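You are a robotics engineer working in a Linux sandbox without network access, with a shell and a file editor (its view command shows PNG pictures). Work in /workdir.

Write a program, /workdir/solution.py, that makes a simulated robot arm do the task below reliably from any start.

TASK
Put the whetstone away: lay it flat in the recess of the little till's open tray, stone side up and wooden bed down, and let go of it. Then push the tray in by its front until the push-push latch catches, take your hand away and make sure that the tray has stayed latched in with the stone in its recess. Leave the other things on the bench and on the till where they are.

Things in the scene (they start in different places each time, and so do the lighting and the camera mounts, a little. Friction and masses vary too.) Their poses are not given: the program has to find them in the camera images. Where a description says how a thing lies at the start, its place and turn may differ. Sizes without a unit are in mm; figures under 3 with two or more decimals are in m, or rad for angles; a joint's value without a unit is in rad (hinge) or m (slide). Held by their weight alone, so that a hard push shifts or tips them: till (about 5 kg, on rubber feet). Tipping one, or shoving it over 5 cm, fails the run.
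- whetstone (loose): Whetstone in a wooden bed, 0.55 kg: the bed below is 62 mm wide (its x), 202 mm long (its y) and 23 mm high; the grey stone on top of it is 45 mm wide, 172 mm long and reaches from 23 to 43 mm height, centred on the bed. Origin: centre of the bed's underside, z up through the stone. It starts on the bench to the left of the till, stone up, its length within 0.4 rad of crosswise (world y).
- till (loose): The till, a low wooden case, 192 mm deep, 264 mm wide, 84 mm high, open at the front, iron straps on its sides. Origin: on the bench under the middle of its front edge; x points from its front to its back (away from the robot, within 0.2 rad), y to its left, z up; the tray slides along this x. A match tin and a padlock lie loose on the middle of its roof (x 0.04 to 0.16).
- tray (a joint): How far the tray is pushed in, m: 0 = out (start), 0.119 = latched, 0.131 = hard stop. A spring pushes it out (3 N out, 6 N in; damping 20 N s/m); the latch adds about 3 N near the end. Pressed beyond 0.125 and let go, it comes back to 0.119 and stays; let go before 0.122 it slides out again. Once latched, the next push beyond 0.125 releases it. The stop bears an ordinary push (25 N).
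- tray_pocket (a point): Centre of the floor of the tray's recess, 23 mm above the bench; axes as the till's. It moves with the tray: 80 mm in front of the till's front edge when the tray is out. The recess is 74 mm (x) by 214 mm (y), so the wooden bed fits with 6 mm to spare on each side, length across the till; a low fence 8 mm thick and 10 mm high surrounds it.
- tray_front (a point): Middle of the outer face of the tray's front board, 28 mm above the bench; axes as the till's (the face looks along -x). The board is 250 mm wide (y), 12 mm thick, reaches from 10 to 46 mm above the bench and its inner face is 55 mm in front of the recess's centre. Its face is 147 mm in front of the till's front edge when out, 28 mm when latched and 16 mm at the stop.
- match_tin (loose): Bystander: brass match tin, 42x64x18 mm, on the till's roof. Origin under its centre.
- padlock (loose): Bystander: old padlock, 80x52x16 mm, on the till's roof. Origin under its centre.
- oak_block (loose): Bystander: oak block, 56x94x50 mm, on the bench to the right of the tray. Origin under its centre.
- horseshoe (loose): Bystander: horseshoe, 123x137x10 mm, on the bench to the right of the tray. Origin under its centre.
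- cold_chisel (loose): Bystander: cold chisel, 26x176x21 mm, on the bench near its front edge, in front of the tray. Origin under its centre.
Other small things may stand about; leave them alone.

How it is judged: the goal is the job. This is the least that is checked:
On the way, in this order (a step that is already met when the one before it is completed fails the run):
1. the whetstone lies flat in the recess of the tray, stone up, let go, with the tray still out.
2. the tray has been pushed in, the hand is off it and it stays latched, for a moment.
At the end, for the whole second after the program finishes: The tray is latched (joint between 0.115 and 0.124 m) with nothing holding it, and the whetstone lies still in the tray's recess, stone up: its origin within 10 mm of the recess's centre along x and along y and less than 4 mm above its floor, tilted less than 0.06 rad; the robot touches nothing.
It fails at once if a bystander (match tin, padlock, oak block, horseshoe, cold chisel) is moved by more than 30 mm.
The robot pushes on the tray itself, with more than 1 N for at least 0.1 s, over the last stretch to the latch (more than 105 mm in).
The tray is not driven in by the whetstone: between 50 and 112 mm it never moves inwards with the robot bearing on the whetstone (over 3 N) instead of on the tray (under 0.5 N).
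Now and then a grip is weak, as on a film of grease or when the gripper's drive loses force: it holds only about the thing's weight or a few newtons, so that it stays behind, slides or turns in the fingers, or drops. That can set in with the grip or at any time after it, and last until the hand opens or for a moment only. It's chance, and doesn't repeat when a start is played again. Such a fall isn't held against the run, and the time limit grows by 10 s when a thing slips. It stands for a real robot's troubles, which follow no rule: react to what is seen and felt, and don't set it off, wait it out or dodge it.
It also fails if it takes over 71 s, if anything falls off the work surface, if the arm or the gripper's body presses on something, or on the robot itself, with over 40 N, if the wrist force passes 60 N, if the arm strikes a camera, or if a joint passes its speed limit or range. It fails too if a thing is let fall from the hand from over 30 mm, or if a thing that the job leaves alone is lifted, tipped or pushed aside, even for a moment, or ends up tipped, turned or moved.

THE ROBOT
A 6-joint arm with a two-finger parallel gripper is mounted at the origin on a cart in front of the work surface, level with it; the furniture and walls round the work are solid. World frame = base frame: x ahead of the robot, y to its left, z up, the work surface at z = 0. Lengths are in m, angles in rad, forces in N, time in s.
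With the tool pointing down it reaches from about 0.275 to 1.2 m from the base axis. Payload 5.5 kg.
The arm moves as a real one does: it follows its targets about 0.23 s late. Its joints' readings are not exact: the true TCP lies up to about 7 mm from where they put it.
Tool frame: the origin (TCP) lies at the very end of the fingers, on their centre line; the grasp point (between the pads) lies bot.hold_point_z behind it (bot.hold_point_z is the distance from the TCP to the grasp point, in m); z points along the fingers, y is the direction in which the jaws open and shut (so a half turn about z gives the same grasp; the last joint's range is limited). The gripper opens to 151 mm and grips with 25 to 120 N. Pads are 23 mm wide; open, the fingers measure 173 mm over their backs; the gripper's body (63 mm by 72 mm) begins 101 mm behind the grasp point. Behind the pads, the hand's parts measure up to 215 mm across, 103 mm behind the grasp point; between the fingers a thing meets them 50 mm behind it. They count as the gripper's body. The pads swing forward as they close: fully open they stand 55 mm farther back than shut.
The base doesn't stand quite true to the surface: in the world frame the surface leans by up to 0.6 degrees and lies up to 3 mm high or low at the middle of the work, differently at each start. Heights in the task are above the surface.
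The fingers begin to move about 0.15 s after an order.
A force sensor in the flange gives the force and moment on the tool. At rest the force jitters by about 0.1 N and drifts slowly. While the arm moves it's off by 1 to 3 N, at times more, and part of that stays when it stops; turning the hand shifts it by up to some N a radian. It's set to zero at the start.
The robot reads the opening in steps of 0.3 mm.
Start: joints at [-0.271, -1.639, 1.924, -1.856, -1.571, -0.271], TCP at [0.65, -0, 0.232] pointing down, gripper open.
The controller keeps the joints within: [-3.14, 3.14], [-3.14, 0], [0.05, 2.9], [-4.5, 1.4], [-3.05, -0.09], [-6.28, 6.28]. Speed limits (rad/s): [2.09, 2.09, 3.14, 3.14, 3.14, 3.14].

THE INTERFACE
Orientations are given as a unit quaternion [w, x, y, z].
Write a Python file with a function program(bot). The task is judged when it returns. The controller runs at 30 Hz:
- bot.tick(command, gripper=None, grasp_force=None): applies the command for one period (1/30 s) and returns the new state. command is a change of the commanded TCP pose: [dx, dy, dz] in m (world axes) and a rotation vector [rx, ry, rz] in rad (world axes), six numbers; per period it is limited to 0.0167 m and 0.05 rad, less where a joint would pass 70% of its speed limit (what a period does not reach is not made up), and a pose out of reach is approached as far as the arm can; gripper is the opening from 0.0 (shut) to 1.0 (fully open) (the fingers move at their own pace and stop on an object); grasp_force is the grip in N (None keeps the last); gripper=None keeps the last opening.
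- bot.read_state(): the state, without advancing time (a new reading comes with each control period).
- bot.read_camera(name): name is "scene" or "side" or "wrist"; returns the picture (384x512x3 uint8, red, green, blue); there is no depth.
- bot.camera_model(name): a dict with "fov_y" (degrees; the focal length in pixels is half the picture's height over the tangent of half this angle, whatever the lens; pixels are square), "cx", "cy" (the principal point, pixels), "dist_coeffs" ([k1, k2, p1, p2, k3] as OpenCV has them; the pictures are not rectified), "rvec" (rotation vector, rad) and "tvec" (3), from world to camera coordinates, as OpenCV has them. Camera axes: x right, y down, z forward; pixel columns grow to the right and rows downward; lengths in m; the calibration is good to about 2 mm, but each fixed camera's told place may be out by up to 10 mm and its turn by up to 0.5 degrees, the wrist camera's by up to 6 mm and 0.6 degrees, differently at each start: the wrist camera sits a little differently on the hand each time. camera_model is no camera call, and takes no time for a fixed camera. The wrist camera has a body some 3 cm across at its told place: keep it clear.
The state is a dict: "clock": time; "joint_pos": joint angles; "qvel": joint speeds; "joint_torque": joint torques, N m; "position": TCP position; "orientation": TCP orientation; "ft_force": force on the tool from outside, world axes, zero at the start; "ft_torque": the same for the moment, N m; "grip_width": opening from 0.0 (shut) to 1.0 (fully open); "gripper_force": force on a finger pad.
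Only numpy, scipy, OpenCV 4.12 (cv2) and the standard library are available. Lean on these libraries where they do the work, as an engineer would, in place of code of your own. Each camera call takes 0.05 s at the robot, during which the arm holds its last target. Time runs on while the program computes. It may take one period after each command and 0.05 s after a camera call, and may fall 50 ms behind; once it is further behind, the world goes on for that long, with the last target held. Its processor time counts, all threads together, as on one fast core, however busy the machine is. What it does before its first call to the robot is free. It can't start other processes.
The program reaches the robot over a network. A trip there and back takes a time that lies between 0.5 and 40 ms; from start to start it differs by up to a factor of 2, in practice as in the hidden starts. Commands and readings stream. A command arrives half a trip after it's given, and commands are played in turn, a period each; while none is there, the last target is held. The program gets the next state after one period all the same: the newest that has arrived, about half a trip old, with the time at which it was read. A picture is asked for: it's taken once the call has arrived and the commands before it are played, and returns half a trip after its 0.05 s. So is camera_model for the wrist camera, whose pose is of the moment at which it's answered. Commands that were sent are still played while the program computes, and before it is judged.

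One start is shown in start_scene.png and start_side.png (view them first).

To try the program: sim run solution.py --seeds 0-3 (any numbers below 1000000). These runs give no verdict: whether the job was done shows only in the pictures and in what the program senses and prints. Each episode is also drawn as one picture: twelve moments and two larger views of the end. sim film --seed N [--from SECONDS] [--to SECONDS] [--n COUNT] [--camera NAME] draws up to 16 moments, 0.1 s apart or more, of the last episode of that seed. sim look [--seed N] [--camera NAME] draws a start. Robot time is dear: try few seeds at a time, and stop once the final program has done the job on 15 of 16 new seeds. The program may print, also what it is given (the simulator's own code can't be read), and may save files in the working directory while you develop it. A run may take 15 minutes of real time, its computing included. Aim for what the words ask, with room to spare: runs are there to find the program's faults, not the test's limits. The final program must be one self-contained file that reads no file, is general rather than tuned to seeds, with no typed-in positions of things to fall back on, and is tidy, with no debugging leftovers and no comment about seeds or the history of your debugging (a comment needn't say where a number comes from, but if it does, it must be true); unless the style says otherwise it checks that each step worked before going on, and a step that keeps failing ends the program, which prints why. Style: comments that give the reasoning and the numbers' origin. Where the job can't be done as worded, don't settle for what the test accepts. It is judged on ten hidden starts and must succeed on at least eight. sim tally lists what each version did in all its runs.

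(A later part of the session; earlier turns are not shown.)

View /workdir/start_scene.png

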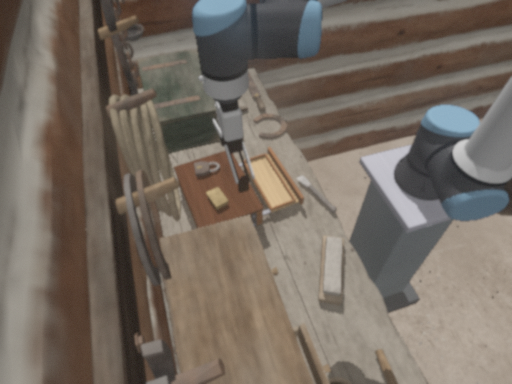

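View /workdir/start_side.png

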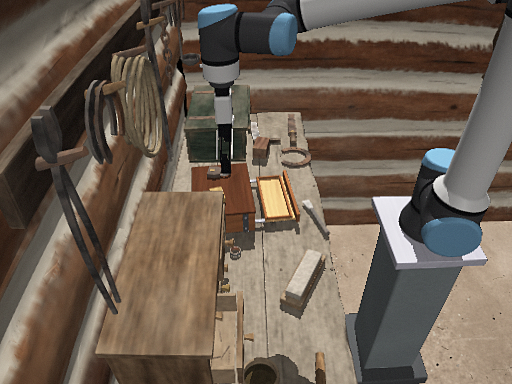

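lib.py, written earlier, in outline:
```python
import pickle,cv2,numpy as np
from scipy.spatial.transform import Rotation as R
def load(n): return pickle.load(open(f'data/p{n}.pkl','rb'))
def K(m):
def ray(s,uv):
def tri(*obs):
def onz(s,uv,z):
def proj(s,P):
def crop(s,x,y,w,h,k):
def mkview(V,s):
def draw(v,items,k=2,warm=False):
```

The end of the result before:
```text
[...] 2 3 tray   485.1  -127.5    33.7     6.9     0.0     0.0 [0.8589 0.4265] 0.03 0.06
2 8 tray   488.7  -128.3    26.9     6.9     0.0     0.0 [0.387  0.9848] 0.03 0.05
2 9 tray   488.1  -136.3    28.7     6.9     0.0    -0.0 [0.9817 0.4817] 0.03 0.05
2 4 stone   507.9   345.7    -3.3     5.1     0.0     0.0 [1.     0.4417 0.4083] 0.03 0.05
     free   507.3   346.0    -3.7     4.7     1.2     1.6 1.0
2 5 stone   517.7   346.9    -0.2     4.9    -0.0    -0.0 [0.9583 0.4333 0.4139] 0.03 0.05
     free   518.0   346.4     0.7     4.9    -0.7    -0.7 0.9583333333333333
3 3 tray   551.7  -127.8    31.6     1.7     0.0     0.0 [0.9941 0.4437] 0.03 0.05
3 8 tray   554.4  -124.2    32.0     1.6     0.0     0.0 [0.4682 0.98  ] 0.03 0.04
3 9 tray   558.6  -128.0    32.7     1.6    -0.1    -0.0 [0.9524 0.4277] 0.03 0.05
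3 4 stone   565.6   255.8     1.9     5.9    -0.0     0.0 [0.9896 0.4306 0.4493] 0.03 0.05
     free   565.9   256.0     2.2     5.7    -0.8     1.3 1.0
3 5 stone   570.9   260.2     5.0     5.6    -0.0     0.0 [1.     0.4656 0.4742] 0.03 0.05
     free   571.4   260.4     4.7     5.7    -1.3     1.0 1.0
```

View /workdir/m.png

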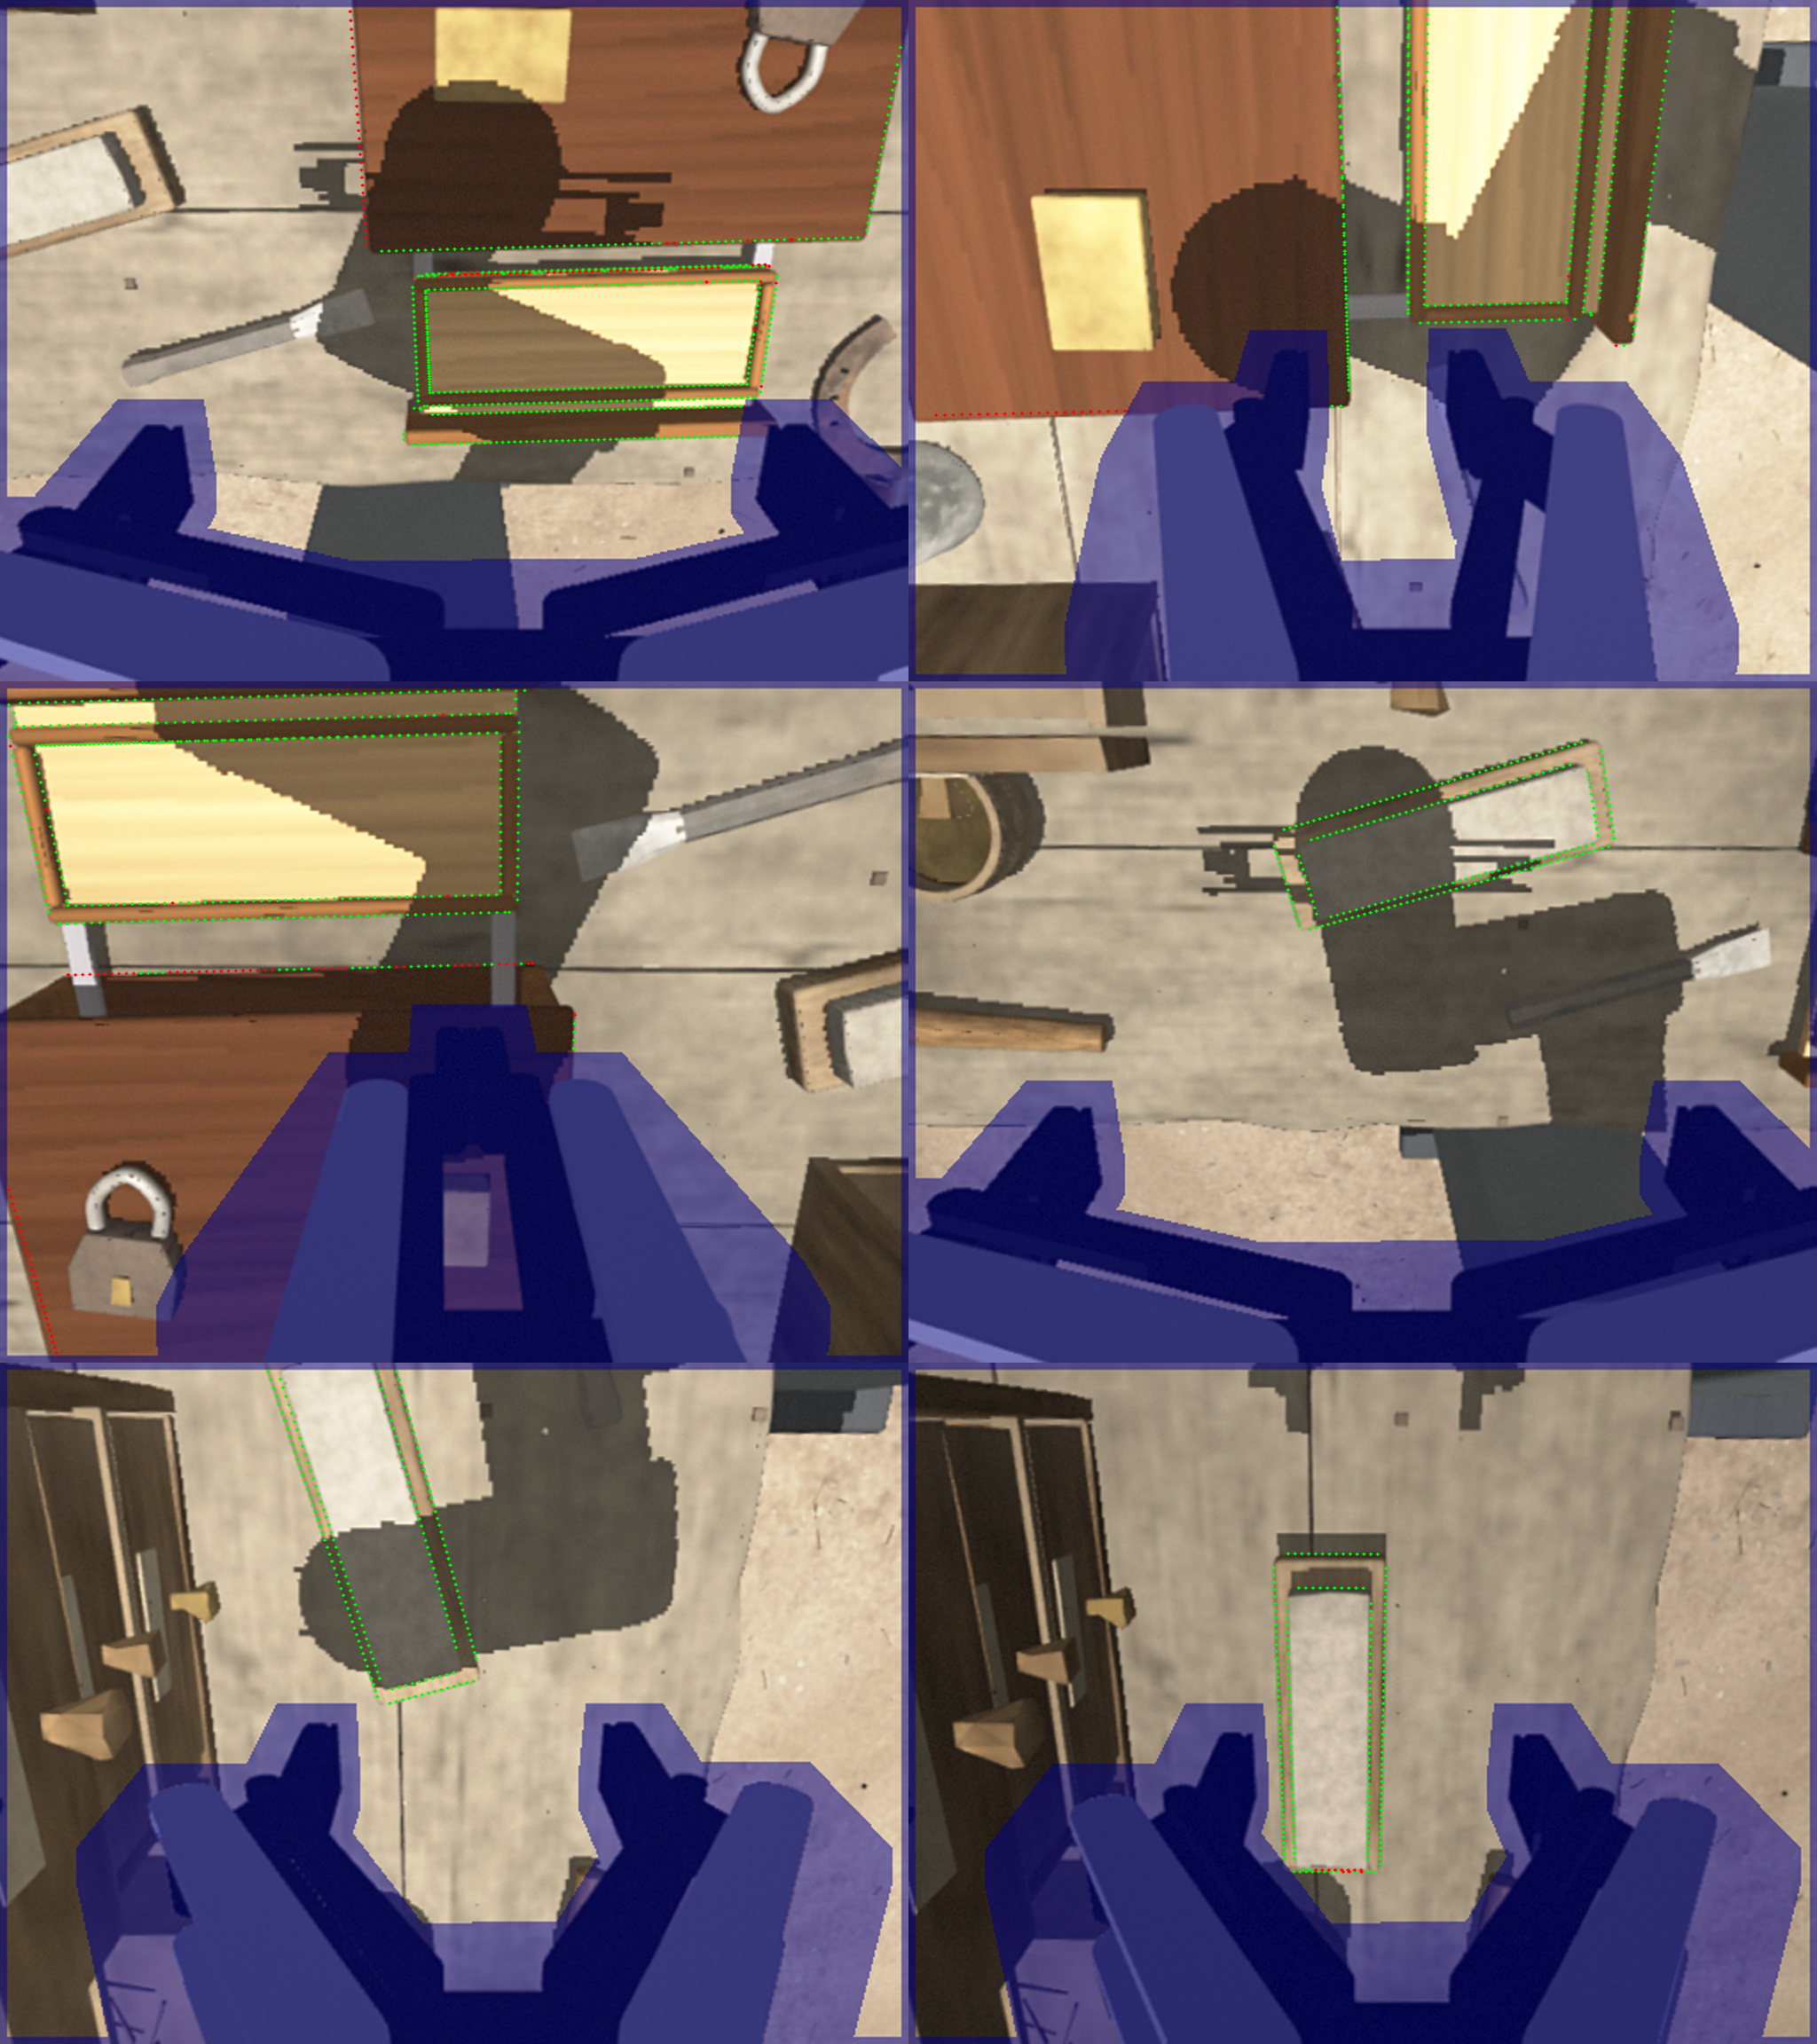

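```bash
cd /workdir; cat > part_task.py <<'E'


# --------------------------------------------------------------------- arm

PERIOD = 1 / 30
BUMP_FORCE = 10.0  # well above the sensor's 3 N of error in motion


class Mishap(Exception):
    """A step went wrong in a way that another try may mend."""


class Failure(Exception):
    """The job can't be finished."""


class Arm:
    """Smooth and force-guarded moves of the hand."""

    def __init__(self, bot):
        self.bot = bot
        self.state = bot.read_state()
        self.target = self.hand
        self.carrying = False

    @property
    def hand(self):
        T = pose(self.state["position"])
        T[:3, :3] = Rotation.from_quat(self.state["orientation"], scalar_first=True).as_matrix()
        return T

    @property
    def opening(self):
        return self.state["grip_width"] * FULL_OPENING

    @property
    def force(self):
        return np.array(self.state["ft_force"])

    def has_stone(self):
        return abs(self.opening - STONE_WIDTH) < 0.006

    def step(self, T):
        turn = Rotation.from_matrix(T[:3, :3] @ self.target[:3, :3].T).as_rotvec()
        self.state = self.bot.tick(np.r_[T[:3, 3] - self.target[:3, 3], turn])
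        self.target = T
        if self.carrying and not self.has_stone():
            self.carrying = False
            raise Mishap("the stone slipped out of the fingers")

    def wait(self, seconds):
        """Hold still; returns the mean force meanwhile."""
        forces = []
        for _ in range(round(seconds / PERIOD)):
            self.step(self.target)
            forces.append(self.force)
        return np.mean(forces, axis=0)

    def set_fingers(self, opening, force=None):
        self.carrying = False
        self.state = self.bot.tick(np.zeros(6), opening / FULL_OPENING, force)

    def wait_for_fingers(self):
        self.wait(0.25)  # they start 0.15 s after the order
        for _ in range(20):
            before = self.opening
            self.wait(0.1)
            if abs(self.opening - before) < 0.0005:
                return

    def move(self, *waypoints, speed=0.25):
        """Go through the waypoints and come to rest; back off if something is in the way."""
        start, legs, begin, previous = self.target, [], 0.0, self.target
        for T in waypoints:
            shift = T[:3, 3] - previous[:3, 3]
            turn = Rotation.from_matrix(T[:3, :3] @ previous[:3, :3].T).as_rotvec()
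            length = np.linalg.norm(shift)
            # An S-curve peaks at 1.5 times its mean speed, and accelerates by 6 length / time^2.
            # 0.85 rad/s thus keeps under the controller's 1.5; the root allows 1.2 m/s^2.
            time = max(length / speed, np.linalg.norm(turn) / 0.85, np.sqrt(5 * length), 0.2)
            legs.append((begin, time, shift, turn))
            end, previous = begin + time, T
            begin = end - 0.15  # overlapping legs round the corner a little

        rest, trail = self.force, [self.hand]
        for now in np.arange(PERIOD, end + 0.8, PERIOD):
            T, turned = start.copy(), 0.0
            for begin, time, shift, turn in legs:
                u = np.clip((now - begin) / time, 0, 1)
                share = u * u * (3 - 2 * u)
                T[:3, 3] += share * shift
                T[:3, :3] = Rotation.from_rotvec(share * turn).as_matrix() @ T[:3, :3]
                turned += share * np.linalg.norm(turn)
            self.step(T)
            trail.append(self.hand)
            # Turning the hand shifts the force reading, by up to 6 N a radian in trials.
            if np.linalg.norm(self.force - rest) > BUMP_FORCE + 8 * turned:
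                self.back_to(trail[max(len(trail) - 8, 0)])
                raise Mishap("the hand ran into something")
            if now > end + 0.25 and np.linalg.norm(self.hand[:3, 3] - T[:3, 3]) < 0.0004:
                return

    def back_to(self, T):
        """Bring the target back to a pose just passed, as fast as the controller allows."""
        while True:
            shift = T[:3, 3] - self.target[:3, 3]
            length = np.linalg.norm(shift)
            if length < 1e-6:
                break
            self.step(shifted(self.target, shift * min(1, 0.015 / length)))
        self.wait(0.3)

    def feel(self, direction, distance, speed, threshold, rest):
        """Creep until the force against the motion passes the threshold, counted from `rest`.

        Returns the hand's pose at that moment, or None if the distance ran out.
        """
        start = self.target
        for along in np.arange(0, distance + 0.3 * speed, speed * PERIOD):  # 0.3 s for the lag
            self.step(shifted(start, direction * min(along, distance)))
            if (rest - self.force) @ direction > threshold:
                contact = self.hand
                # The target has run ahead of the arm: take it back before the force builds up.
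                self.step(shifted(self.target, contact[:3, 3] - self.target[:3, 3]))
                return contact
        return None

    def look(self):
        image, camera = self.bot.read_camera("wrist"), self.bot.camera_model("wrist")
        self.state = self.bot.read_state()
        return View(image, camera, self.hand, self.opening)


# -------------------------------------------------------------------- task

UP = np.array([0.0, 0.0, 1.0])

# The hand pointing down, in the frame of the thing below it.
ALONG = pose(roll=np.pi)  # as at the start: the picture's width runs along the bench
ACROSS = pose(yaw=-np.pi / 2, roll=np.pi)  # jaws across the stone, camera towards the right
FACING = pose(yaw=np.pi, roll=np.pi)  # camera on the robot's side, looking at the till

# Places for the TCP from which the camera sweeps the bench right and left of the robot.
SURVEY_RIGHT = [(0.55, -0.14, 0.26), (0.50, -0.02, 0.30), (0.55, -0.28, 0.30)]
SURVEY_LEFT = [(0.53, 0.28, 0.26), (0.50, 0.14, 0.30), (0.50, 0.38, 0.30)]

LOOK_HEIGHT = 0.19  # TCP above the bed's underside at which the whole stone is in view
# Jaws round the stone: 13 mm a side for the camera's error.  Wider would bring the
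# hand's knuckles up to the chest of drawers that stands behind the stone.
JAWS_OPEN = 0.071
GRIP_FORCE = 70.0
TIP_HEIGHT = BED_TOP + 0.004  # the pads take the stone's upper 16 mm, clear of bed and fence
CARRY_HEIGHT = 0.038  # bed above the recess's floor: 15 mm over the front board

LATCHED, HARD_STOP = 0.119, 0.131
TRAY_FRONT = -0.067  # the front board's face, from the recess's centre
PAD_HALF_WIDTH = 0.0115


class Job:
    def __init__(self, bot):
        self.arm = Arm(bot)
        self.tray = None  # pose of the recess with the tray out, which also places the till
        self.height_error = 0.0  # felt minus seen height

    def run(self):
        self.find_tray()
        stone = self.find_stone(SURVEY_LEFT)
        stone = self.inspect(stone)
        for _ in range(4):
            try:
                self.deliver(*self.pick_up(stone))
            except Mishap as mishap:
                print(f"Trying again: {mishap}.")
                self.set_down()
            stone = self.inspect(self.under_hand())
            if self.is_seated(stone, self.tray):
                break
        else:
            raise Failure("the stone is not in the recess after four tries")

        for _ in range(3):
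            try:
                self.push_tray()
            except Mishap as mishap:
                print(f"Push cut short: {mishap}.")
            if self.check_latched():
                return
        raise Failure("the tray has not latched after three pushes")

    # ---- seeing

    def furniture(self):
        return [(TRAY, self.tray), (TILL, self.tray)]

    def find_tray(self):
        for place in SURVEY_RIGHT:
            self.arm.move(shifted(ALONG, place))
            view = self.arm.look()
            guesses = [pose((x, y, FLOOR_HEIGHT), yaw) for x, y, yaw in
                       view.candidates(TRAY_SKETCH, 0.03, np.arange(-0.25, 0.26, 0.05), 4)]
            best = max((view.fit(TRAY, T, FLAT, [(TILL, T)]) for T in guesses),
                       key=lambda fit: fit.support)
            if best.support > GOOD_SUPPORT:
                self.tray = best.pose
                return
        raise Failure("the open tray is nowhere to be seen")

    def search_stone(self, view):
        """The stone's pose, stone up at any turn, on the bench or on the tray; None if unseen."""
        best = Fit(None, 0.0)
        for base in (0.0, FLOOR_HEIGHT + 0.005):
            for x, y, yaw in view.candidates(STONE_SKETCH, base + 0.035,
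                                             np.arange(-1.5, 1.6, 0.07), 3):
                fit = view.fit(STONE, pose((x, y, base), yaw), FREE, self.furniture())
                best = max(best, fit, key=lambda fit: fit.support)
                if best.support > 0.9:
                    return best.pose
        return best.pose if best.support > GOOD_SUPPORT else None

    def find_stone(self, places):
        for place in places:
            self.arm.move(shifted(ALONG, place))
            stone = self.search_stone(self.arm.look())
            if stone is not None:
                return stone
        raise Failure("the whetstone is nowhere to be seen lying stone up")

    def under_hand(self):
        """Where a stone that was just let go should be."""
        return levelled(self.arm.target @ np.linalg.inv(ACROSS)) @ pose((0, 0, -TIP_HEIGHT))

    def inspect(self, expected):
        """Look closely from above, turned as for gripping; returns the stone's pose."""
        arm = self.arm
        arm.set_fingers(JAWS_OPEN)
        for _ in range(3):
            # 20 mm towards the robot keeps the knuckles off the chest's top knob.
            above = pose((expected[0, 3] - 0.02, expected[1, 3], LOOK_HEIGHT), yaw_of(expected))
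            if relative(self.tray, above)[1, 3] < 0.15:
                above[2, 3] += FLOOR_HEIGHT
            arm.move(above @ ACROSS)
            view = arm.look()
            stone = self.search_stone(view)
            if stone is None:
                stone = self.find_stone([(*above[:2, 3], 0.28), *SURVEY_LEFT, *SURVEY_RIGHT])
            elif np.linalg.norm(stone[:2, 3] - expected[:2, 3]) < 0.05:
                if relative(self.tray, stone)[1, 3] < 0.05:
                    self.refit_tray(view, stone)
                return stone
            expected = stone
        raise Failure("no good look at the whetstone could be had")

    def refit_tray(self, view, stone):
        """Measure the tray in the picture that shows the stone, so both share its errors."""
        fit = view.fit(TRAY, self.tray, FLAT, [(STONE, stone), (TILL, self.tray)],
                       reaches=(20, 14, 8, 4, 3))
        if fit.support > GOOD_SUPPORT:
            self.tray = fit.pose
        return fit.support > GOOD_SUPPORT

    def see_held_stone(self, grip):
        """Returns the picture and the stone's pose in the hand, given what that was before."""
        view = self.arm.look()
        fit = view.fit(STONE, self.arm.hand @ grip, FREE, self.furniture(), (20, 14, 8, 4, 3))
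        if fit.support < GOOD_SUPPORT:
            raise Mishap("the stone is not where it should be in the hand")
        return view, relative(self.arm.hand, fit.pose)

    @staticmethod
    def is_seated(stone, tray):
        """On the fence a stone would be over 6 mm off centre, and raised or tilted."""
        x, y, z = relative(tray, stone)[:3, 3]
        return max(abs(x), abs(y)) < 0.008 and z < 0.005 and tilt_of(stone) < 0.06

    # ---- the stone

    def pick_up(self, stone):
        """Grip the stone at its middle and lift it a little; returns its pose and its grip."""
        arm = self.arm
        if tilt_of(stone) < 0.06:  # within the fit's error of flat
            stone = levelled(stone)
        normal = stone[:3, 2]

        # The camera gives the height to some 6 mm only, too coarse for a 20 mm stone,
        # so feel for its top with shut fingers.
        top = stone @ pose((0, 0, STONE_TOP)) @ ACROSS
        arm.set_fingers(0.0)
        arm.move(shifted(top, (-0.02, 0, 0.05)), shifted(top, 0.014 * normal), speed=0.15)
        arm.wait_for_fingers() if arm.opening > 0.002 else None
        contact = arm.feel(-normal, 0.028, 0.015, 2.5, arm.wait(0.1))
        if contact is None:
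            raise Mishap("the fingers did not meet the stone's top")
        error = (contact[:3, 3] - top[:3, 3]) @ normal
        self.height_error = error
        top = shifted(top, error * normal)

        arm.set_fingers(JAWS_OPEN)
        arm.move(shifted(top, 0.002 * normal))
        arm.wait_for_fingers()
        depth = STONE_TOP - TIP_HEIGHT + pad_retreat(STONE_WIDTH)
        arm.move(shifted(top, -depth * normal), speed=0.03)
        arm.set_fingers(0.0, GRIP_FORCE)
        arm.wait_for_fingers()
        if not arm.has_stone():
            raise Mishap(f"the jaws shut to {arm.opening * 1000:.0f} mm, not on the stone")
        _, gripped = self.see_held_stone(relative(arm.target, stone))

        # 30 mm clears the chisel, and a weak grip shows before the stone is any higher.
        arm.carrying = True
        arm.move(shifted(arm.target, 0.03 * UP), speed=0.06)
        return stone, self.check_grip(gripped)

    def check_grip(self, before):
        _, grip = self.see_held_stone(before)
        slip = relative(before, grip)
        if np.linalg.norm(slip[:3, 3]) > 0.004 or tilt_of(slip) > 0.07:
            raise Mishap("the stone has shifted in the fingers")
        return grip

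    def deliver(self, stone, grip):
        """Carry the stone low to the tray, line it up, lower it into the recess and let go."""
        arm = self.arm
        # The till's side and the bed's end meet 0.233 from the recess's centre.  Be at full
        # height and in front of the till before that, then come in along the recess.
        x, y, _ = relative(self.tray, stone)[:3, 3]
        gate_y = min(y, 0.26)
        gate_x = min(x * gate_y / y if y > 0.26 else x, 0.0)
        to_hand = np.linalg.inv(grip)
        to_hand = levelled(to_hand @ np.linalg.inv(ACROSS)) @ ACROSS
        arm.move(*(self.tray @ pose(place) @ to_hand
                   for place in ((gate_x, gate_y, CARRY_HEIGHT), (0, 0, CARRY_HEIGHT))), speed=0.2)

        for height in (0.02, 0.02, 0.02):  # 10 mm above the fence
            view, grip = self.see_held_stone(grip)
            stone = arm.hand @ grip
            if not self.refit_tray(view, stone):
                raise Mishap("the tray can't be made out under the stone")
            if tilt_of(stone) < 0.06:
                stone = levelled(stone)
            goal = self.tray @ pose((0, 0, height))
            miss = relative(goal, stone)
            if np.linalg.norm(miss[:2, 3]) < 0.001 and abs(yaw_of(miss)) < 0.01 \
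                    and abs(miss[2, 3]) < 0.004:
                break
            arm.move(goal @ np.linalg.inv(stone) @ arm.target, speed=0.06)

        # The floor takes over the stone's 5.4 N before the hand presses on it.
        start = arm.hand
        contact = arm.feel(-UP, 0.035, 0.018, 4.0, arm.wait(0.1))
        if contact is None:
            raise Mishap("the stone did not meet the recess's floor")
        self.let_go()

    def set_down(self):
        """After a mishap: if the stone is still in the hand, lower it before letting go."""
        arm = self.arm
        arm.carrying = False
        rest = arm.wait(0.3)
        if arm.has_stone():
            arm.feel(-UP, arm.hand[2, 3] - 0.01, 0.02, 4.0, rest)
        self.let_go()

    def let_go(self):
        arm = self.arm
        # 60 mm keeps the fingers' backs 14 mm from the front board.
        arm.set_fingers(0.06)
        arm.wait_for_fingers()
        arm.move(shifted(arm.target, 0.03 * UP))

    # ---- the tray

    def push_tray(self):
        """Push the middle of the front board with shut fingers, up to the hard stop."""
        arm = self.arm
        inwards, run_up = self.tray[:3, 0], 0.02
        # Finger ends 33 mm above the bench: over the chisel (21), under the board's top (46).
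        # Leaning back a little keeps the knuckles away from the till's roof.
        start = self.tray @ pose((TRAY_FRONT - PAD_HALF_WIDTH - run_up, 0,
                                  0.010 + self.height_error), pitch=-0.08) @ FACING
        arm.set_fingers(0.0)
        arm.move(shifted(start, 0.075 * UP))
        arm.move(start, speed=0.08)

        # Spring, latch and damping take about 10 N; only the stop or a jam takes more.
        # The board's place is known to 10 mm or so, hence the slow last stretch.
        rest, fast = arm.wait(0.1), run_up + HARD_STOP - 0.016
        contact = arm.feel(inwards, fast, 0.05, 16.0, rest)
        if contact is None:
            contact = arm.feel(inwards, 0.032, 0.01, 16.0, rest)
        arm.wait(0.1)
        # Straight back, in one go: a second press would release the latch.
        arm.force_free = None
        for _ in range(15):
            arm.step(shifted(arm.target, -0.001 * inwards))
        arm.move(shifted(start, 0.085 * inwards + 0.0 * UP), shifted(start, 0.085 * inwards + 0.07 * UP))

    def check_latched(self):
        """With the hand away, look into the till's mouth: is the tray in, and the stone in it?"""
        arm = self.arm
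        arm.set_fingers(FULL_OPENING)
        arm.move(self.tray @ pose((0.01, 0, 0.12), pitch=-0.35) @ FACING)
        arm.wait_for_fingers()
        view = arm.look()
        return True


def program(bot):
    try:
        Job(bot).run()
    except (Failure, Mishap) as reason:
        print(f"Stopped: {reason}.")
    else:
        print("Done: the whetstone lies in the recess and the tray is latched.")
E
cat > part_dev.py <<'E'

# ======== development recorder (not part of the solution)
import pickle, os, time as _t
_program=program
def _fmt(T): return ' '.join('%6.1f'%x for x in np.r_[T[:3,3]*1000,Rotation.from_matrix(T[:3,:3]).as_euler('ZYX',degrees=True)])
class Rec:
    def __init__(s,bot): s.b=bot; s.log=[]; s.shots=[]; s.ev=[]; s.st=bot.read_state(); s.fits=[]
    def tick(s,c,g=None,f=None):
        c,g,f=HOOK(s,c,g,f)
        s.st=s.b.tick(c,g,f); s.log.append((s.st,np.array(c),g)); return s.st
    def read_state(s): s.st=s.b.read_state(); return s.st
    def read_camera(s,n): im=s.b.read_camera(n); s.shots.append(dict(img=im,cam=n,fits=[])); return im
    def camera_model(s,n):
        m=s.b.camera_model(n); s.shots[-1].update(model=m,state=s.b.read_state()); return m
def HOOK(s,c,g,f): return c,g,f
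def program(bot):
    r=Rec(bot); global REC; REC=r
    names={id(STONE):'STONE',id(TRAY):'TRAY',id(TILL):'TILL'}
    fit=View.fit
    def f2(self,model,guess,sig,others=(),*a,**k):
        o=fit(self,model,guess,sig,others,*a,**k)
        r.shots[-1]['fits'].append((names[id(model)],o.pose,o.support,[(names[id(m)],T) for m,T in others],guess))
        if o.support>0.55 and VERBOSE: print('   %5.1f shot%d %-5s %s  s=%.2f'%(r.st['clock'],len(r.shots)-1,names[id(model)],_fmt(o.pose),o.support))
        return o
    View.fit=f2
    saved={}
    for n in ('inspect','pick_up','deliver','set_down','let_go','push_tray','check_latched'):
        def w(fn,n=n):
            def g(self,*a,**k):
                r.ev.append((r.st['clock'],n)); r.job=self
                if VERBOSE: print('%5.1f %s'%(r.st['clock'],n))
                return fn(self,*a,**k)
            return g
        saved[n]=getattr(Job,n); setattr(Job,n,w(saved[n]))
    try: _program(r)
    finally:
        View.fit=fit
        for n in saved: setattr(Job,n,saved[n])
        name='r%d'%(int(_t.time()*10)%10**7)+'_%d'%int(r.shots[0]['img'].sum()%1000)
        pickle.dump(dict(log=r.log,shots=r.shots,ev=r.ev),open(f'data/{name}.pkl','wb')); print(name, 'herr %.1f'%(r.job.height_error*1000))
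VERBOSE=True
E
cat part_vision.py part_task.py part_dev.py > dev.py; sim run dev.py --seeds 1
```

```text
seed 1: ran (32.1 s, 0.96 s of it while the program computed)
  peaks (forces smoothed over 0.04 s; joint_speed as a share of its limit): {'wrist_N': 31.42, 'joint_speed': 0.43}
  printed:
         1.5 shot0 TRAY   484.2 -128.9   32.1    6.8    0.0   -0.0  s=0.97
         3.9 shot1 STONE  506.8  346.4   -4.6    4.7    2.0    2.2  s=1.00
      3.9 inspect
         6.2 shot2 STONE  517.3  345.7    0.7    4.8   -1.1   -0.8  s=1.00
      6.2 pick_up
    Trying again: the hand ran into something.
      9.4 set_down
      9.7 let_go
     11.0 inspect
        12.3 shot3 STONE  517.8  345.8    0.7    4.9   -0.6   -0.6  s=1.00
     12.3 pick_up
    Trying again: the hand ran into something.
     15.6 set_down
     15.8 let_go
     17.1 inspect
        18.5 shot4 STONE  518.5  346.2    0.1    4.9   -0.8   -0.5  s=1.00
     18.5 pick_up
    Trying again: the hand ran into something.
     21.6 set_down
     21.9 let_go
     23.2 inspect
        24.5 shot5 STONE  519.3  346.5    0.4    4.9   -1.0   -0.3  s=1.00
     24.5 pick_up
    Trying again: the hand ran into something.
     27.8 set_down
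     28.1 let_go
     29.3 inspect
        30.6 shot6 STONE  520.2  346.7    0.6    4.8   -0.9   -0.4  s=1.00
    Stopped: the stone is not in the recess after four tries.
    r2235408_629 herr 3.0
seed 1 drawn, picture: /workdir/pics/film_6_1.png
1 run
```

```bash
cd /workdir; cat > tl.py <<'E'
from lib import *
import sys,glob
d=pickle.load(open(glob.glob(f'data/{sys.argv[1]}*')[0],'rb'));a,b=map(float,sys.argv[2:4]);k=int(sys.argv[4]) if len(sys.argv)>4 else 1
p=d['log'][0][0]['position']-d['log'][0][1][:3]*0
for i,(s,c,g) in enumerate(d['log']):
    p=p+c[:3]
    if a<=s['clock']<=b and i%k==0: print('%.2f'%s['clock'],np.round(p*1000,1),np.round(s['position']*1000,1),np.round(s['ft_force'],1),np.round(s['ft_torque'],2),'%.1f %.1f'%(s['grip_width']*151,s['gripper_force']),g if g is not None else '')
E
python3 tl.py r2235408 7.3 9.8
```

```text
7.30 [516.1 345.7  59.8] [504.9 345.8  83.3] [-6.5 -0.5 -0.8] [ 0.03  0.05 -0.08] 0.0 0.0 
7.33 [517.  345.7  58.3] [506.7 345.7  79.3] [-6.7  0.5  0.4] [ 0.02  0.03 -0.09] -0.0 0.0 
7.37 [517.3 345.7  57.7] [508.4 345.7  75.5] [-7.   0.4  0.6] [ 0.02  0.   -0.1 ] 0.0 0.0 
7.40 [517.3 345.7  57.7] [510.1 345.7  72. ] [-6.   0.1 -0.3] [ 0.02 -0.03 -0.11] -0.0 0.0 
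7.43 [517.3 345.7  57.7] [511.6 345.7  69. ] [-5.6  1.  -0. ] [ 0.04 -0.04 -0.1 ] -0.0 0.0 
7.47 [517.3 345.7  57.7] [512.7 345.7  66.4] [-5.3  0.2  0.6] [ 0.01 -0.03 -0.1 ] 0.0 0.0 
7.50 [517.3 345.7  57.7] [513.8 345.7  64.4] [-5.9  0.7  0.5] [ 0.02 -0.02 -0.11] -0.0 0.0 
7.53 [517.3 345.7  57.7] [514.5 345.6  62.7] [-6.2  0.6 -0.8] [ 0.01  0.   -0.09] 0.0 0.0 
7.57 [517.3 345.7  57.7] [515.2 345.6  61.5] [-6.6  0.6 -0.4] [ 0.02 -0.01 -0.12] -0.0 0.0 
7.60 [517.3 345.7  57.7] [515.7 345.6  60.5] [-5.9  1.  -0.2] [ 0.01  0.01 -0.09] -0.0 0.0 
7.63 [517.3 345.7  57.7] [516.  345.6  59.8] [-6.1  1.  -0.1] [ 0.03  0.01 -0.11] -0.0 0.0 
7.67 [517.3 345.7  57.7] [516.3 345.6  59.3] [-6.   0.   0.1] [ 0.01  0.03 -0.11] 0.0 0.0 
7.70 [517.3 345.7  57.7] [516.6 345.6  58.9] [-5.9  0.4  0.3] [ 0.02  0.04 -0.11] -0.0 0.0 
7.73 [517.3 345.7  57.7] [516.8 345.7  58.6] [-6.1  0.8  0.7] [ 0.01  0.03 -0.1 ] -0.0 0.0 
7.77 [517.3 345.7  57.7] [516.9 345.6  58.4] [-6.   0.7  0.6] [ 0.02  0.03 -0.09] -0.0 0.0 
7.80 [517.3 345.7  57.7] [516.9 345.6  58.1] [-6.3  0.7  1.1] [ 0.04  0.03 -0.09] 0.0 0.0 
7.83 [517.3 345.7  57.7] [517.  345.7  58. ] [-6.2  0.8  0.5] [ 0.03  0.02 -0.09] 0.0 0.0 
7.87 [517.3 345.7  57.7] [517.1 345.7  57.9] [-6.1  0.8  0.6] [ 0.01  0.04 -0.11] 0.0 0.0 
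7.90 [517.3 345.7  57.7] [517.1 345.6  57.9] [-6.1  0.7  0.4] [ 0.01  0.05 -0.12] 0.0 0.0 
7.93 [517.3 345.7  57.7] [517.2 345.6  57.8] [-5.9  0.9  0.6] [ 0.01  0.04 -0.1 ] 0.0 0.0 
7.97 [517.3 345.7  57.7] [517.2 345.7  57.8] [-5.7  0.7  0.5] [ 0.01  0.05 -0.08] 0.0 0.0 
8.00 [517.3 345.7  57.7] [517.2 345.7  57.7] [-6.   0.9  0.8] [ 0.03  0.03 -0.11] 0.0 0.0 
8.03 [517.3 345.7  57.2] [517.2 345.6  57.8] [-5.9  0.5  0.5] [ 0.    0.04 -0.11] 0.0 0.0 
8.07 [517.3 345.7  56.7] [517.2 345.6  57.7] [-6.   1.   0.4] [ 0.02  0.03 -0.12] 0.0 0.0 
8.10 [517.3 345.7  56.2] [517.3 345.6  57.7] [-6.1  0.6  0.8] [ 0.01  0.05 -0.11] -0.0 0.0 
8.13 [517.3 345.7  55.7] [517.2 345.7  57.6] [-5.9  0.9  0.6] [ 0.03  0.04 -0.09] 0.0 0.0 
8.17 [517.3 345.7  55.2] [517.2 345.6  57.3] [-5.9  0.8  0.6] [ 0.    0.05 -0.09] -0.0 0.0 
8.20 [517.3 345.7  54.7] [517.3 345.7  57.1] [-5.8  1.3  0.3] [ 0.01  0.05 -0.1 ] 0.0 0.0 
8.23 [517.3 345.7  54.2] [517.3 345.7  56.9] [-6.   1.2  0.1] [ 0.02  0.03 -0.11] -0.0 0.0 
8.27 [517.3 345.7  53.7] [517.3 345.7  56.5] [-6.4  0.8  0.1] [ 0.01  0.05 -0.12] 0.0 0.0 
8.30 [517.3 345.7  53.2] [517.3 345.7  56.1] [-6.4  1.   0.9] [ 0.01  0.04 -0.1 ] 0.0 0.0 
8.33 [517.3 345.7  52.7] [517.3 345.6  55.7] [-6.2  0.6  0.6] [ 0.01  0.04 -0.1 ] -0.0 0.0 
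8.37 [517.3 345.7  52.2] [517.3 345.7  55.2] [-6.6  0.6  0.9] [ 0.01  0.05 -0.1 ] 0.0 0.0 
8.40 [517.3 345.7  51.7] [517.2 345.7  54.8] [-5.8  0.7  0.7] [ 0.02  0.05 -0.1 ] -0.0 0.0 
8.43 [517.3 345.7  51.2] [517.2 345.6  54.3] [-6.   1.2  0.3] [ 0.04  0.02 -0.1 ] 0.0 0.0 
8.47 [517.3 345.7  50.7] [517.3 345.7  53.9] [-6.   0.7  0.2] [ 0.    0.04 -0.1 ] 0.0 0.0 
8.50 [517.3 345.7  50.2] [517.3 345.6  53.4] [-5.7  0.9  0.4] [ 0.02  0.04 -0.12] -0.0 0.0 
8.53 [517.3 345.7  49.7] [517.3 345.7  52.9] [-6.5  0.8  0.5] [ 0.03  0.04 -0.11] 0.0 0.0 
8.57 [517.3 345.7  49.2] [517.3 345.6  52.4] [-6.5  0.8  0.2] [ 0.03  0.04 -0.11] 0.0 0.0 
8.60 [517.3 345.7  48.7] [517.3 345.7  51.9] [-6.5  1.4  0. ] [ 0.02  0.05 -0.1 ] 0.0 0.0 
8.63 [517.3 345.7  48.2] [517.3 345.6  51.4] [-6.5  1.1  0.6] [ 0.03  0.04 -0.11] 0.0 0.0 
8.67 [517.3 345.7  47.7] [517.3 345.7  50.9] [-6.7  1.1  0.3] [ 0.    0.03 -0.08] 0.0 0.0 
8.70 [517.3 345.7  47.2] [517.2 345.7  50.4] [-6.3  0.8  0.2] [ 0.02  0.04 -0.1 ] -0.0 0.0 
8.73 [517.3 345.7  46.7] [517.3 345.7  49.9] [-5.8  0.7 -0. ] [ 0.01  0.03 -0.1 ] 0.0 0.0 
8.77 [517.3 345.7  46.2] [517.2 345.7  49.4] [-5.8  0.6  0.5] [ 0.03  0.05 -0.09] 0.0 0.0 
8.80 [517.3 345.7  45.7] [517.2 345.7  48.9] [-6.3  0.8 -0. ] [ 0.03  0.03 -0.11] 0.0 0.0 
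8.83 [517.3 345.7  45.2] [517.3 345.7  48.4] [-6.2  0.8  0.7] [ 0.02  0.02 -0.12] 0.0 0.0 
8.87 [517.3 345.7  44.7] [517.3 345.7  47.9] [-6.6  0.7  0.7] [ 0.02  0.03 -0.1 ] 0.0 0.0 
8.90 [517.3 345.7  44.2] [517.3 345.7  47.4] [-6.4  0.8  0.4] [ 0.02  0.03 -0.1 ] 0.0 0.0 
8.93 [517.3 345.7  43.7] [517.3 345.6  46.9] [-6.7  0.8 -0. ] [ 0.01  0.03 -0.11] 0.0 0.0 
8.97 [517.3 345.7  43.2] [517.3 345.6  46.5] [-10.1  -1.7  17.1] [-0.84  1.62 -0.1 ] 0.0 9.0 
9.00 [517.3 345.6  46.5] [517.6 345.7  46.4] [-15.1  -3.2  26.2] [-1.45  3.73 -0.09] 0.0 13.0 
9.03 [517.3 345.6  46.5] [517.9 345.8  46.3] [-15.9  -3.9  30.6] [-1.66  4.26 -0.11] 0.0 15.3 0.4701986754966887
9.07 [517.3 345.7  46.7] [518.1 345.9  46.4] [-14.5  -2.4  25.1] [-1.3   3.48 -0.1 ] 0.0 12.4 
9.10 [517.3 345.7  47. ] [518.1 345.9  46.4] [-12.5  -1.7  19.4] [-0.98  2.64 -0.1 ] 0.0 9.6 
9.13 [517.9 345.8  46.4] [518.  345.9  46.5] [-9.7 -0.4 12.9] [-0.46  1.49 -0.1 ] 0.0 6.4 
9.17 [517.9 345.8  46.4] [517.9 345.9  46.5] [-6.6  0.6  5. ] [ 0.09  0.08 -0.1 ] 1.5 2.5 
9.20 [517.9 345.8  46.4] [517.9 345.9  46.5] [-6.2  1.   3.2] [ 0.07  0.15 -0.1 ] 6.5 1.3 
9.23 [517.9 345.8  46.4] [517.8 345.8  46.5] [-6.5  1.   1.2] [ 0.    0.23 -0.1 ] 11.7 0.3 
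9.27 [517.9 345.8  46.4] [517.7 345.8  46.3] [-5.9  1.   0.1] [ 0.01  0.06 -0.09] 16.9 0.0 
9.30 [517.9 345.8  46.4] [517.7 345.7  46.3] [-6.   1.   0.4] [ 0.    0.06 -0.09] 22.4 0.0 
9.33 [517.9 345.8  46.4] [517.7 345.8  46.3] [-6.1  0.9  0.4] [ 0.02  0.04 -0.11] 27.7 0.0 
9.37 [517.9 345.8  46.4] [517.7 345.8  46.2] [-5.9  0.8  0.5] [ 0.03  0.06 -0.11] 32.9 0.0 
9.40 [517.9 345.8  46.4] [517.8 345.8  46.3] [-6.1  0.9  0.1] [ 0.03  0.04 -0.11] 38.4 0.0 
9.43 [517.9 345.8  46.4] [517.7 345.8  46.3] [-6.   1.   0.3] [ 0.03  0.05 -0.12] 43.7 0.0 
9.47 [517.9 345.8  46.4] [517.8 345.8  46.3] [-6.   1.   0.4] [ 0.01  0.04 -0.11] 49.2 0.0 
9.50 [517.9 345.8  46.4] [517.8 345.8  46.3] [-6.1  1.1  0.2] [ 0.    0.03 -0.13] 54.4 0.0 
9.53 [517.9 345.8  46.4] [517.8 345.8  46.3] [-6.4  0.8  0.3] [ 0.02  0.04 -0.11] 59.6 0.0 
9.57 [517.9 345.8  46.4] [517.9 345.8  46.3] [-6.   0.6  0.4] [ 0.02  0.03 -0.11] 65.2 0.0 
9.60 [517.9 345.8  46.4] [517.8 345.8  46.3] [-6.   0.9  0.5] [ 0.02  0.05 -0.1 ] 69.8 0.0 
9.63 [517.9 345.8  46.4] [517.9 345.8  46.3] [-5.8  1.1 -0.1] [ 0.01  0.02 -0.1 ] 71.0 0.0 
9.67 [517.9 345.8  46.4] [517.9 345.8  46.3] [-6.1  1.   0.1] [ 0.01  0.05 -0.1 ] 71.0 0.0 
9.70 [517.9 345.8  46.4] [517.8 345.8  46.3] [-6.3  0.9  0.3] [ 0.03  0.04 -0.1 ] 71.0 0.0 
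9.73 [517.9 345.8  46.4] [517.9 345.8  46.3] [-6.2  0.9  0.4] [ 0.03  0.02 -0.1 ] 71.0 0.0 
9.77 [517.9 345.8  46.4] [517.9 345.8  46.3] [-5.9  0.8  0.4] [ 0.04  0.03 -0.11] 71.0 0.0 0.3973509933774834
9.80 [517.9 345.8  46.4] [517.9 345.8  46.3] [-6.4  0.8  0.4] [ 0.03  0.03 -0.11] 71.0 0.0
```

```bash
cd /workdir; python3 - <<'E'
s=open('part_task.py').read()
def rep(a,b):
    global s
    assert s.count(a)==1,a
    s=s.replace(a,b)
def between(a,b,new):
    global s
    i=s.index(a);j=s.index(b,i);s=s[:i]+new+s[j:]
rep("BUMP_FORCE = 10.0  # well above the sensor's 3 N of error in motion",
"""BUMP_FORCE = 10.0  # well above the sensor's 3 N of error in motion
# The arm is stiff and late: in trials a hard contact peaked at about 2 N per mm/s.
CREEP_SPEED = 0.007""")
between("    def feel(","    def look(",'''    def feel(self, direction, distance, threshold, speed=CREEP_SPEED):
        """Creep until the force against the motion has grown by the threshold.

        Returns the hand's pose at that moment, or None if the distance ran out.
        """
        rest, start = self.wait(0.15), self.target
        for along in np.arange(0, distance + 0.3 * speed, speed * PERIOD):  # 0.3 s for the lag
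            self.step(shifted(start, direction * min(along, distance)))
            if (rest - self.force) @ direction > threshold:
                contact = self.hand
                # The target has run ahead of the arm: take it back, and 0.2 mm
                # further, which takes the load off the contact.
                ahead = (self.target[:3, 3] - contact[:3, 3]) @ direction
                self.step(shifted(self.target, -(ahead + 0.0002) * direction))
                self.wait(0.25)
                return contact
        return None

''')
rep('''shifted(top, 0.014 * normal), speed=0.15)
        arm.wait_for_fingers() if arm.opening > 0.002 else None
        contact = arm.feel(-normal, 0.028, 0.015, 2.5, arm.wait(0.1))''','''shifted(top, 0.012 * normal), speed=0.15)
        contact = arm.feel(-normal, 0.025, 2.5)''')
rep('''        arm.move(shifted(top, 0.002 * normal))
''','')
rep("(0.02, 0.02, 0.02):  # 10 mm above the fence","(0.016, 0.016, 0.016):  # 6 mm above the fence")
rep("arm.feel(-UP, 0.035, 0.018, 4.0, arm.wait(0.1))","arm.feel(-UP, 0.03, 4.0)")
rep('''        rest = arm.wait(0.3)
''','''        arm.wait(0.3)
''')
rep("arm.feel(-UP, arm.hand[2, 3] - 0.01, 0.02, 4.0, rest)","arm.feel(-UP, arm.hand[2, 3] - 0.01, 4.0, speed=0.012)")
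rep("def move(self, *waypoints, speed=0.25):","def move(self, *waypoints, speed=0.25, limit=BUMP_FORCE):")
rep("> BUMP_FORCE + 8 * turned","> limit + 8 * turned")
between("        # Spring, latch and damping","    def check_latched",'''        # The tray gives way at 3 N, so it can be met briskly.
        touch = arm.feel(inwards, 2 * run_up, 1.8, speed=0.015)
        if touch is None:
            raise Mishap("the fingers did not meet the tray's front")
        start = shifted(arm.target, 0 * inwards)
        # Spring, latch and damping take about 10 N; more than 16 N is a jam.
        arm.move(shifted(start, (HARD_STOP - 0.008) * inwards), speed=0.06, limit=16.0)
        stop = arm.feel(inwards, 0.012, 6.0, speed=0.005)
        print("stop", None if stop is None else (stop[:3, 3] - touch[:3, 3]) @ inwards)
        # Straight back, in one go: a second press would release the latch.
        arm.move(shifted(start, 0.09 * inwards), shifted(start, 0.08 * inwards + 0.07 * UP),
                 speed=0.1, limit=25.0)

''')
rep("inwards, run_up = self.tray[:3, 0], 0.02","inwards, run_up = self.tray[:3, 0], 0.018")
open('part_task.py','w').write(s)
E
cat part_vision.py part_task.py part_dev.py > dev.py; sim run dev.py --seeds 1
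cat > shots.py <<'E'
from lib import *
import sys,glob,part_vision as V
d=pickle.load(open(glob.glob(f'data/{sys.argv[1]}*')[0],'rb'))
idx=[int(a) for a in sys.argv[2:]] or range(len(d['shots']));out=[]
for i in idx:
    s=d['shots'][i];v=mkview(V,s);best={}
    for n,T,sup,o,g in s['fits']:
        if sup>=best.get(n,(0,))[0]: best[n]=(sup,getattr(V,n),T,[(getattr(V,a),b) for a,b in o])
    im=draw(v,[b[1:] for b in best.values()],k=1.25 if len(idx)>4 else 1.8)
    cv2.putText(im,'%d t=%.1f '%(i,s['state']['clock'])+' '.join('%s %.2f'%(n,b[0]) for n,b in best.items()),(8,20),0,.55,(0,255,255),2);out.append(im)
c=3 if len(idx)>4 else 2
while len(out)%c: out.append(out[0]*0)
cv2.imwrite('m.png',np.vstack([np.hstack(out[i:i+c]) for i in range(0,len(out),c)]))
E
```

```text
seed 1: ran (47.99 s, 0.93 s of it while the program computed)
  peaks (forces smoothed over 0.04 s; joint_speed as a share of its limit): {'wrist_N': 15.74, 'joint_speed': 0.43}
  printed:
         1.5 shot0 TRAY   484.2 -128.9   32.1    6.8    0.0   -0.0  s=0.97
         3.9 shot1 STONE  506.7  346.4   -4.8    4.7    2.0    2.3  s=1.00
      3.9 inspect
         6.2 shot2 STONE  517.2  345.6    1.0    4.8   -1.0   -0.8  s=1.00
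      6.2 pick_up
        12.3 shot3 STONE  521.9  344.8    1.0    5.0   -0.5    0.4  s=0.98
    Trying again: the hand ran into something.
     12.8 set_down
     13.7 let_go
     14.9 inspect
        16.3 shot4 STONE  522.9  346.2    0.4    4.9   -0.8   -0.2  s=1.00
     16.3 pick_up
        22.4 shot5 STONE  527.6  345.4    0.5    5.1   -0.5    0.1  s=0.96
    Trying again: the hand ran into something.
     22.9 set_down
     23.8 let_go
     25.0 inspect
        26.4 shot6 STONE  528.7  346.8    0.6    4.9   -1.0   -0.3  s=1.00
     26.4 pick_up
        32.5 shot7 STONE  533.5  345.5   -0.3    5.1   -0.7   -0.8  s=0.99
    Trying again: the hand ran into something.
     32.9 set_down
     33.8 let_go
     35.0 inspect
        36.5 shot8 STONE  534.5  347.4    0.3    4.9   -0.8   -0.4  s=1.00
     36.5 pick_up
        42.5 shot9 STONE  539.2  346.7    0.7    5.1   -0.5    0.4  s=0.98
    Trying again: the hand ran into something.
     43.0 set_down
     43.9 let_go
     45.1 inspect
        46.5 shot10 STONE  540.2  347.8    0.9    4.9   -0.8   -0.5  s=1.00
    Stopped: the stone is not in the recess after four tries.
    r2236649_629 herr 3.1
seed 1 drawn, picture: /workdir/pics/film_7_1.png
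1 run
```

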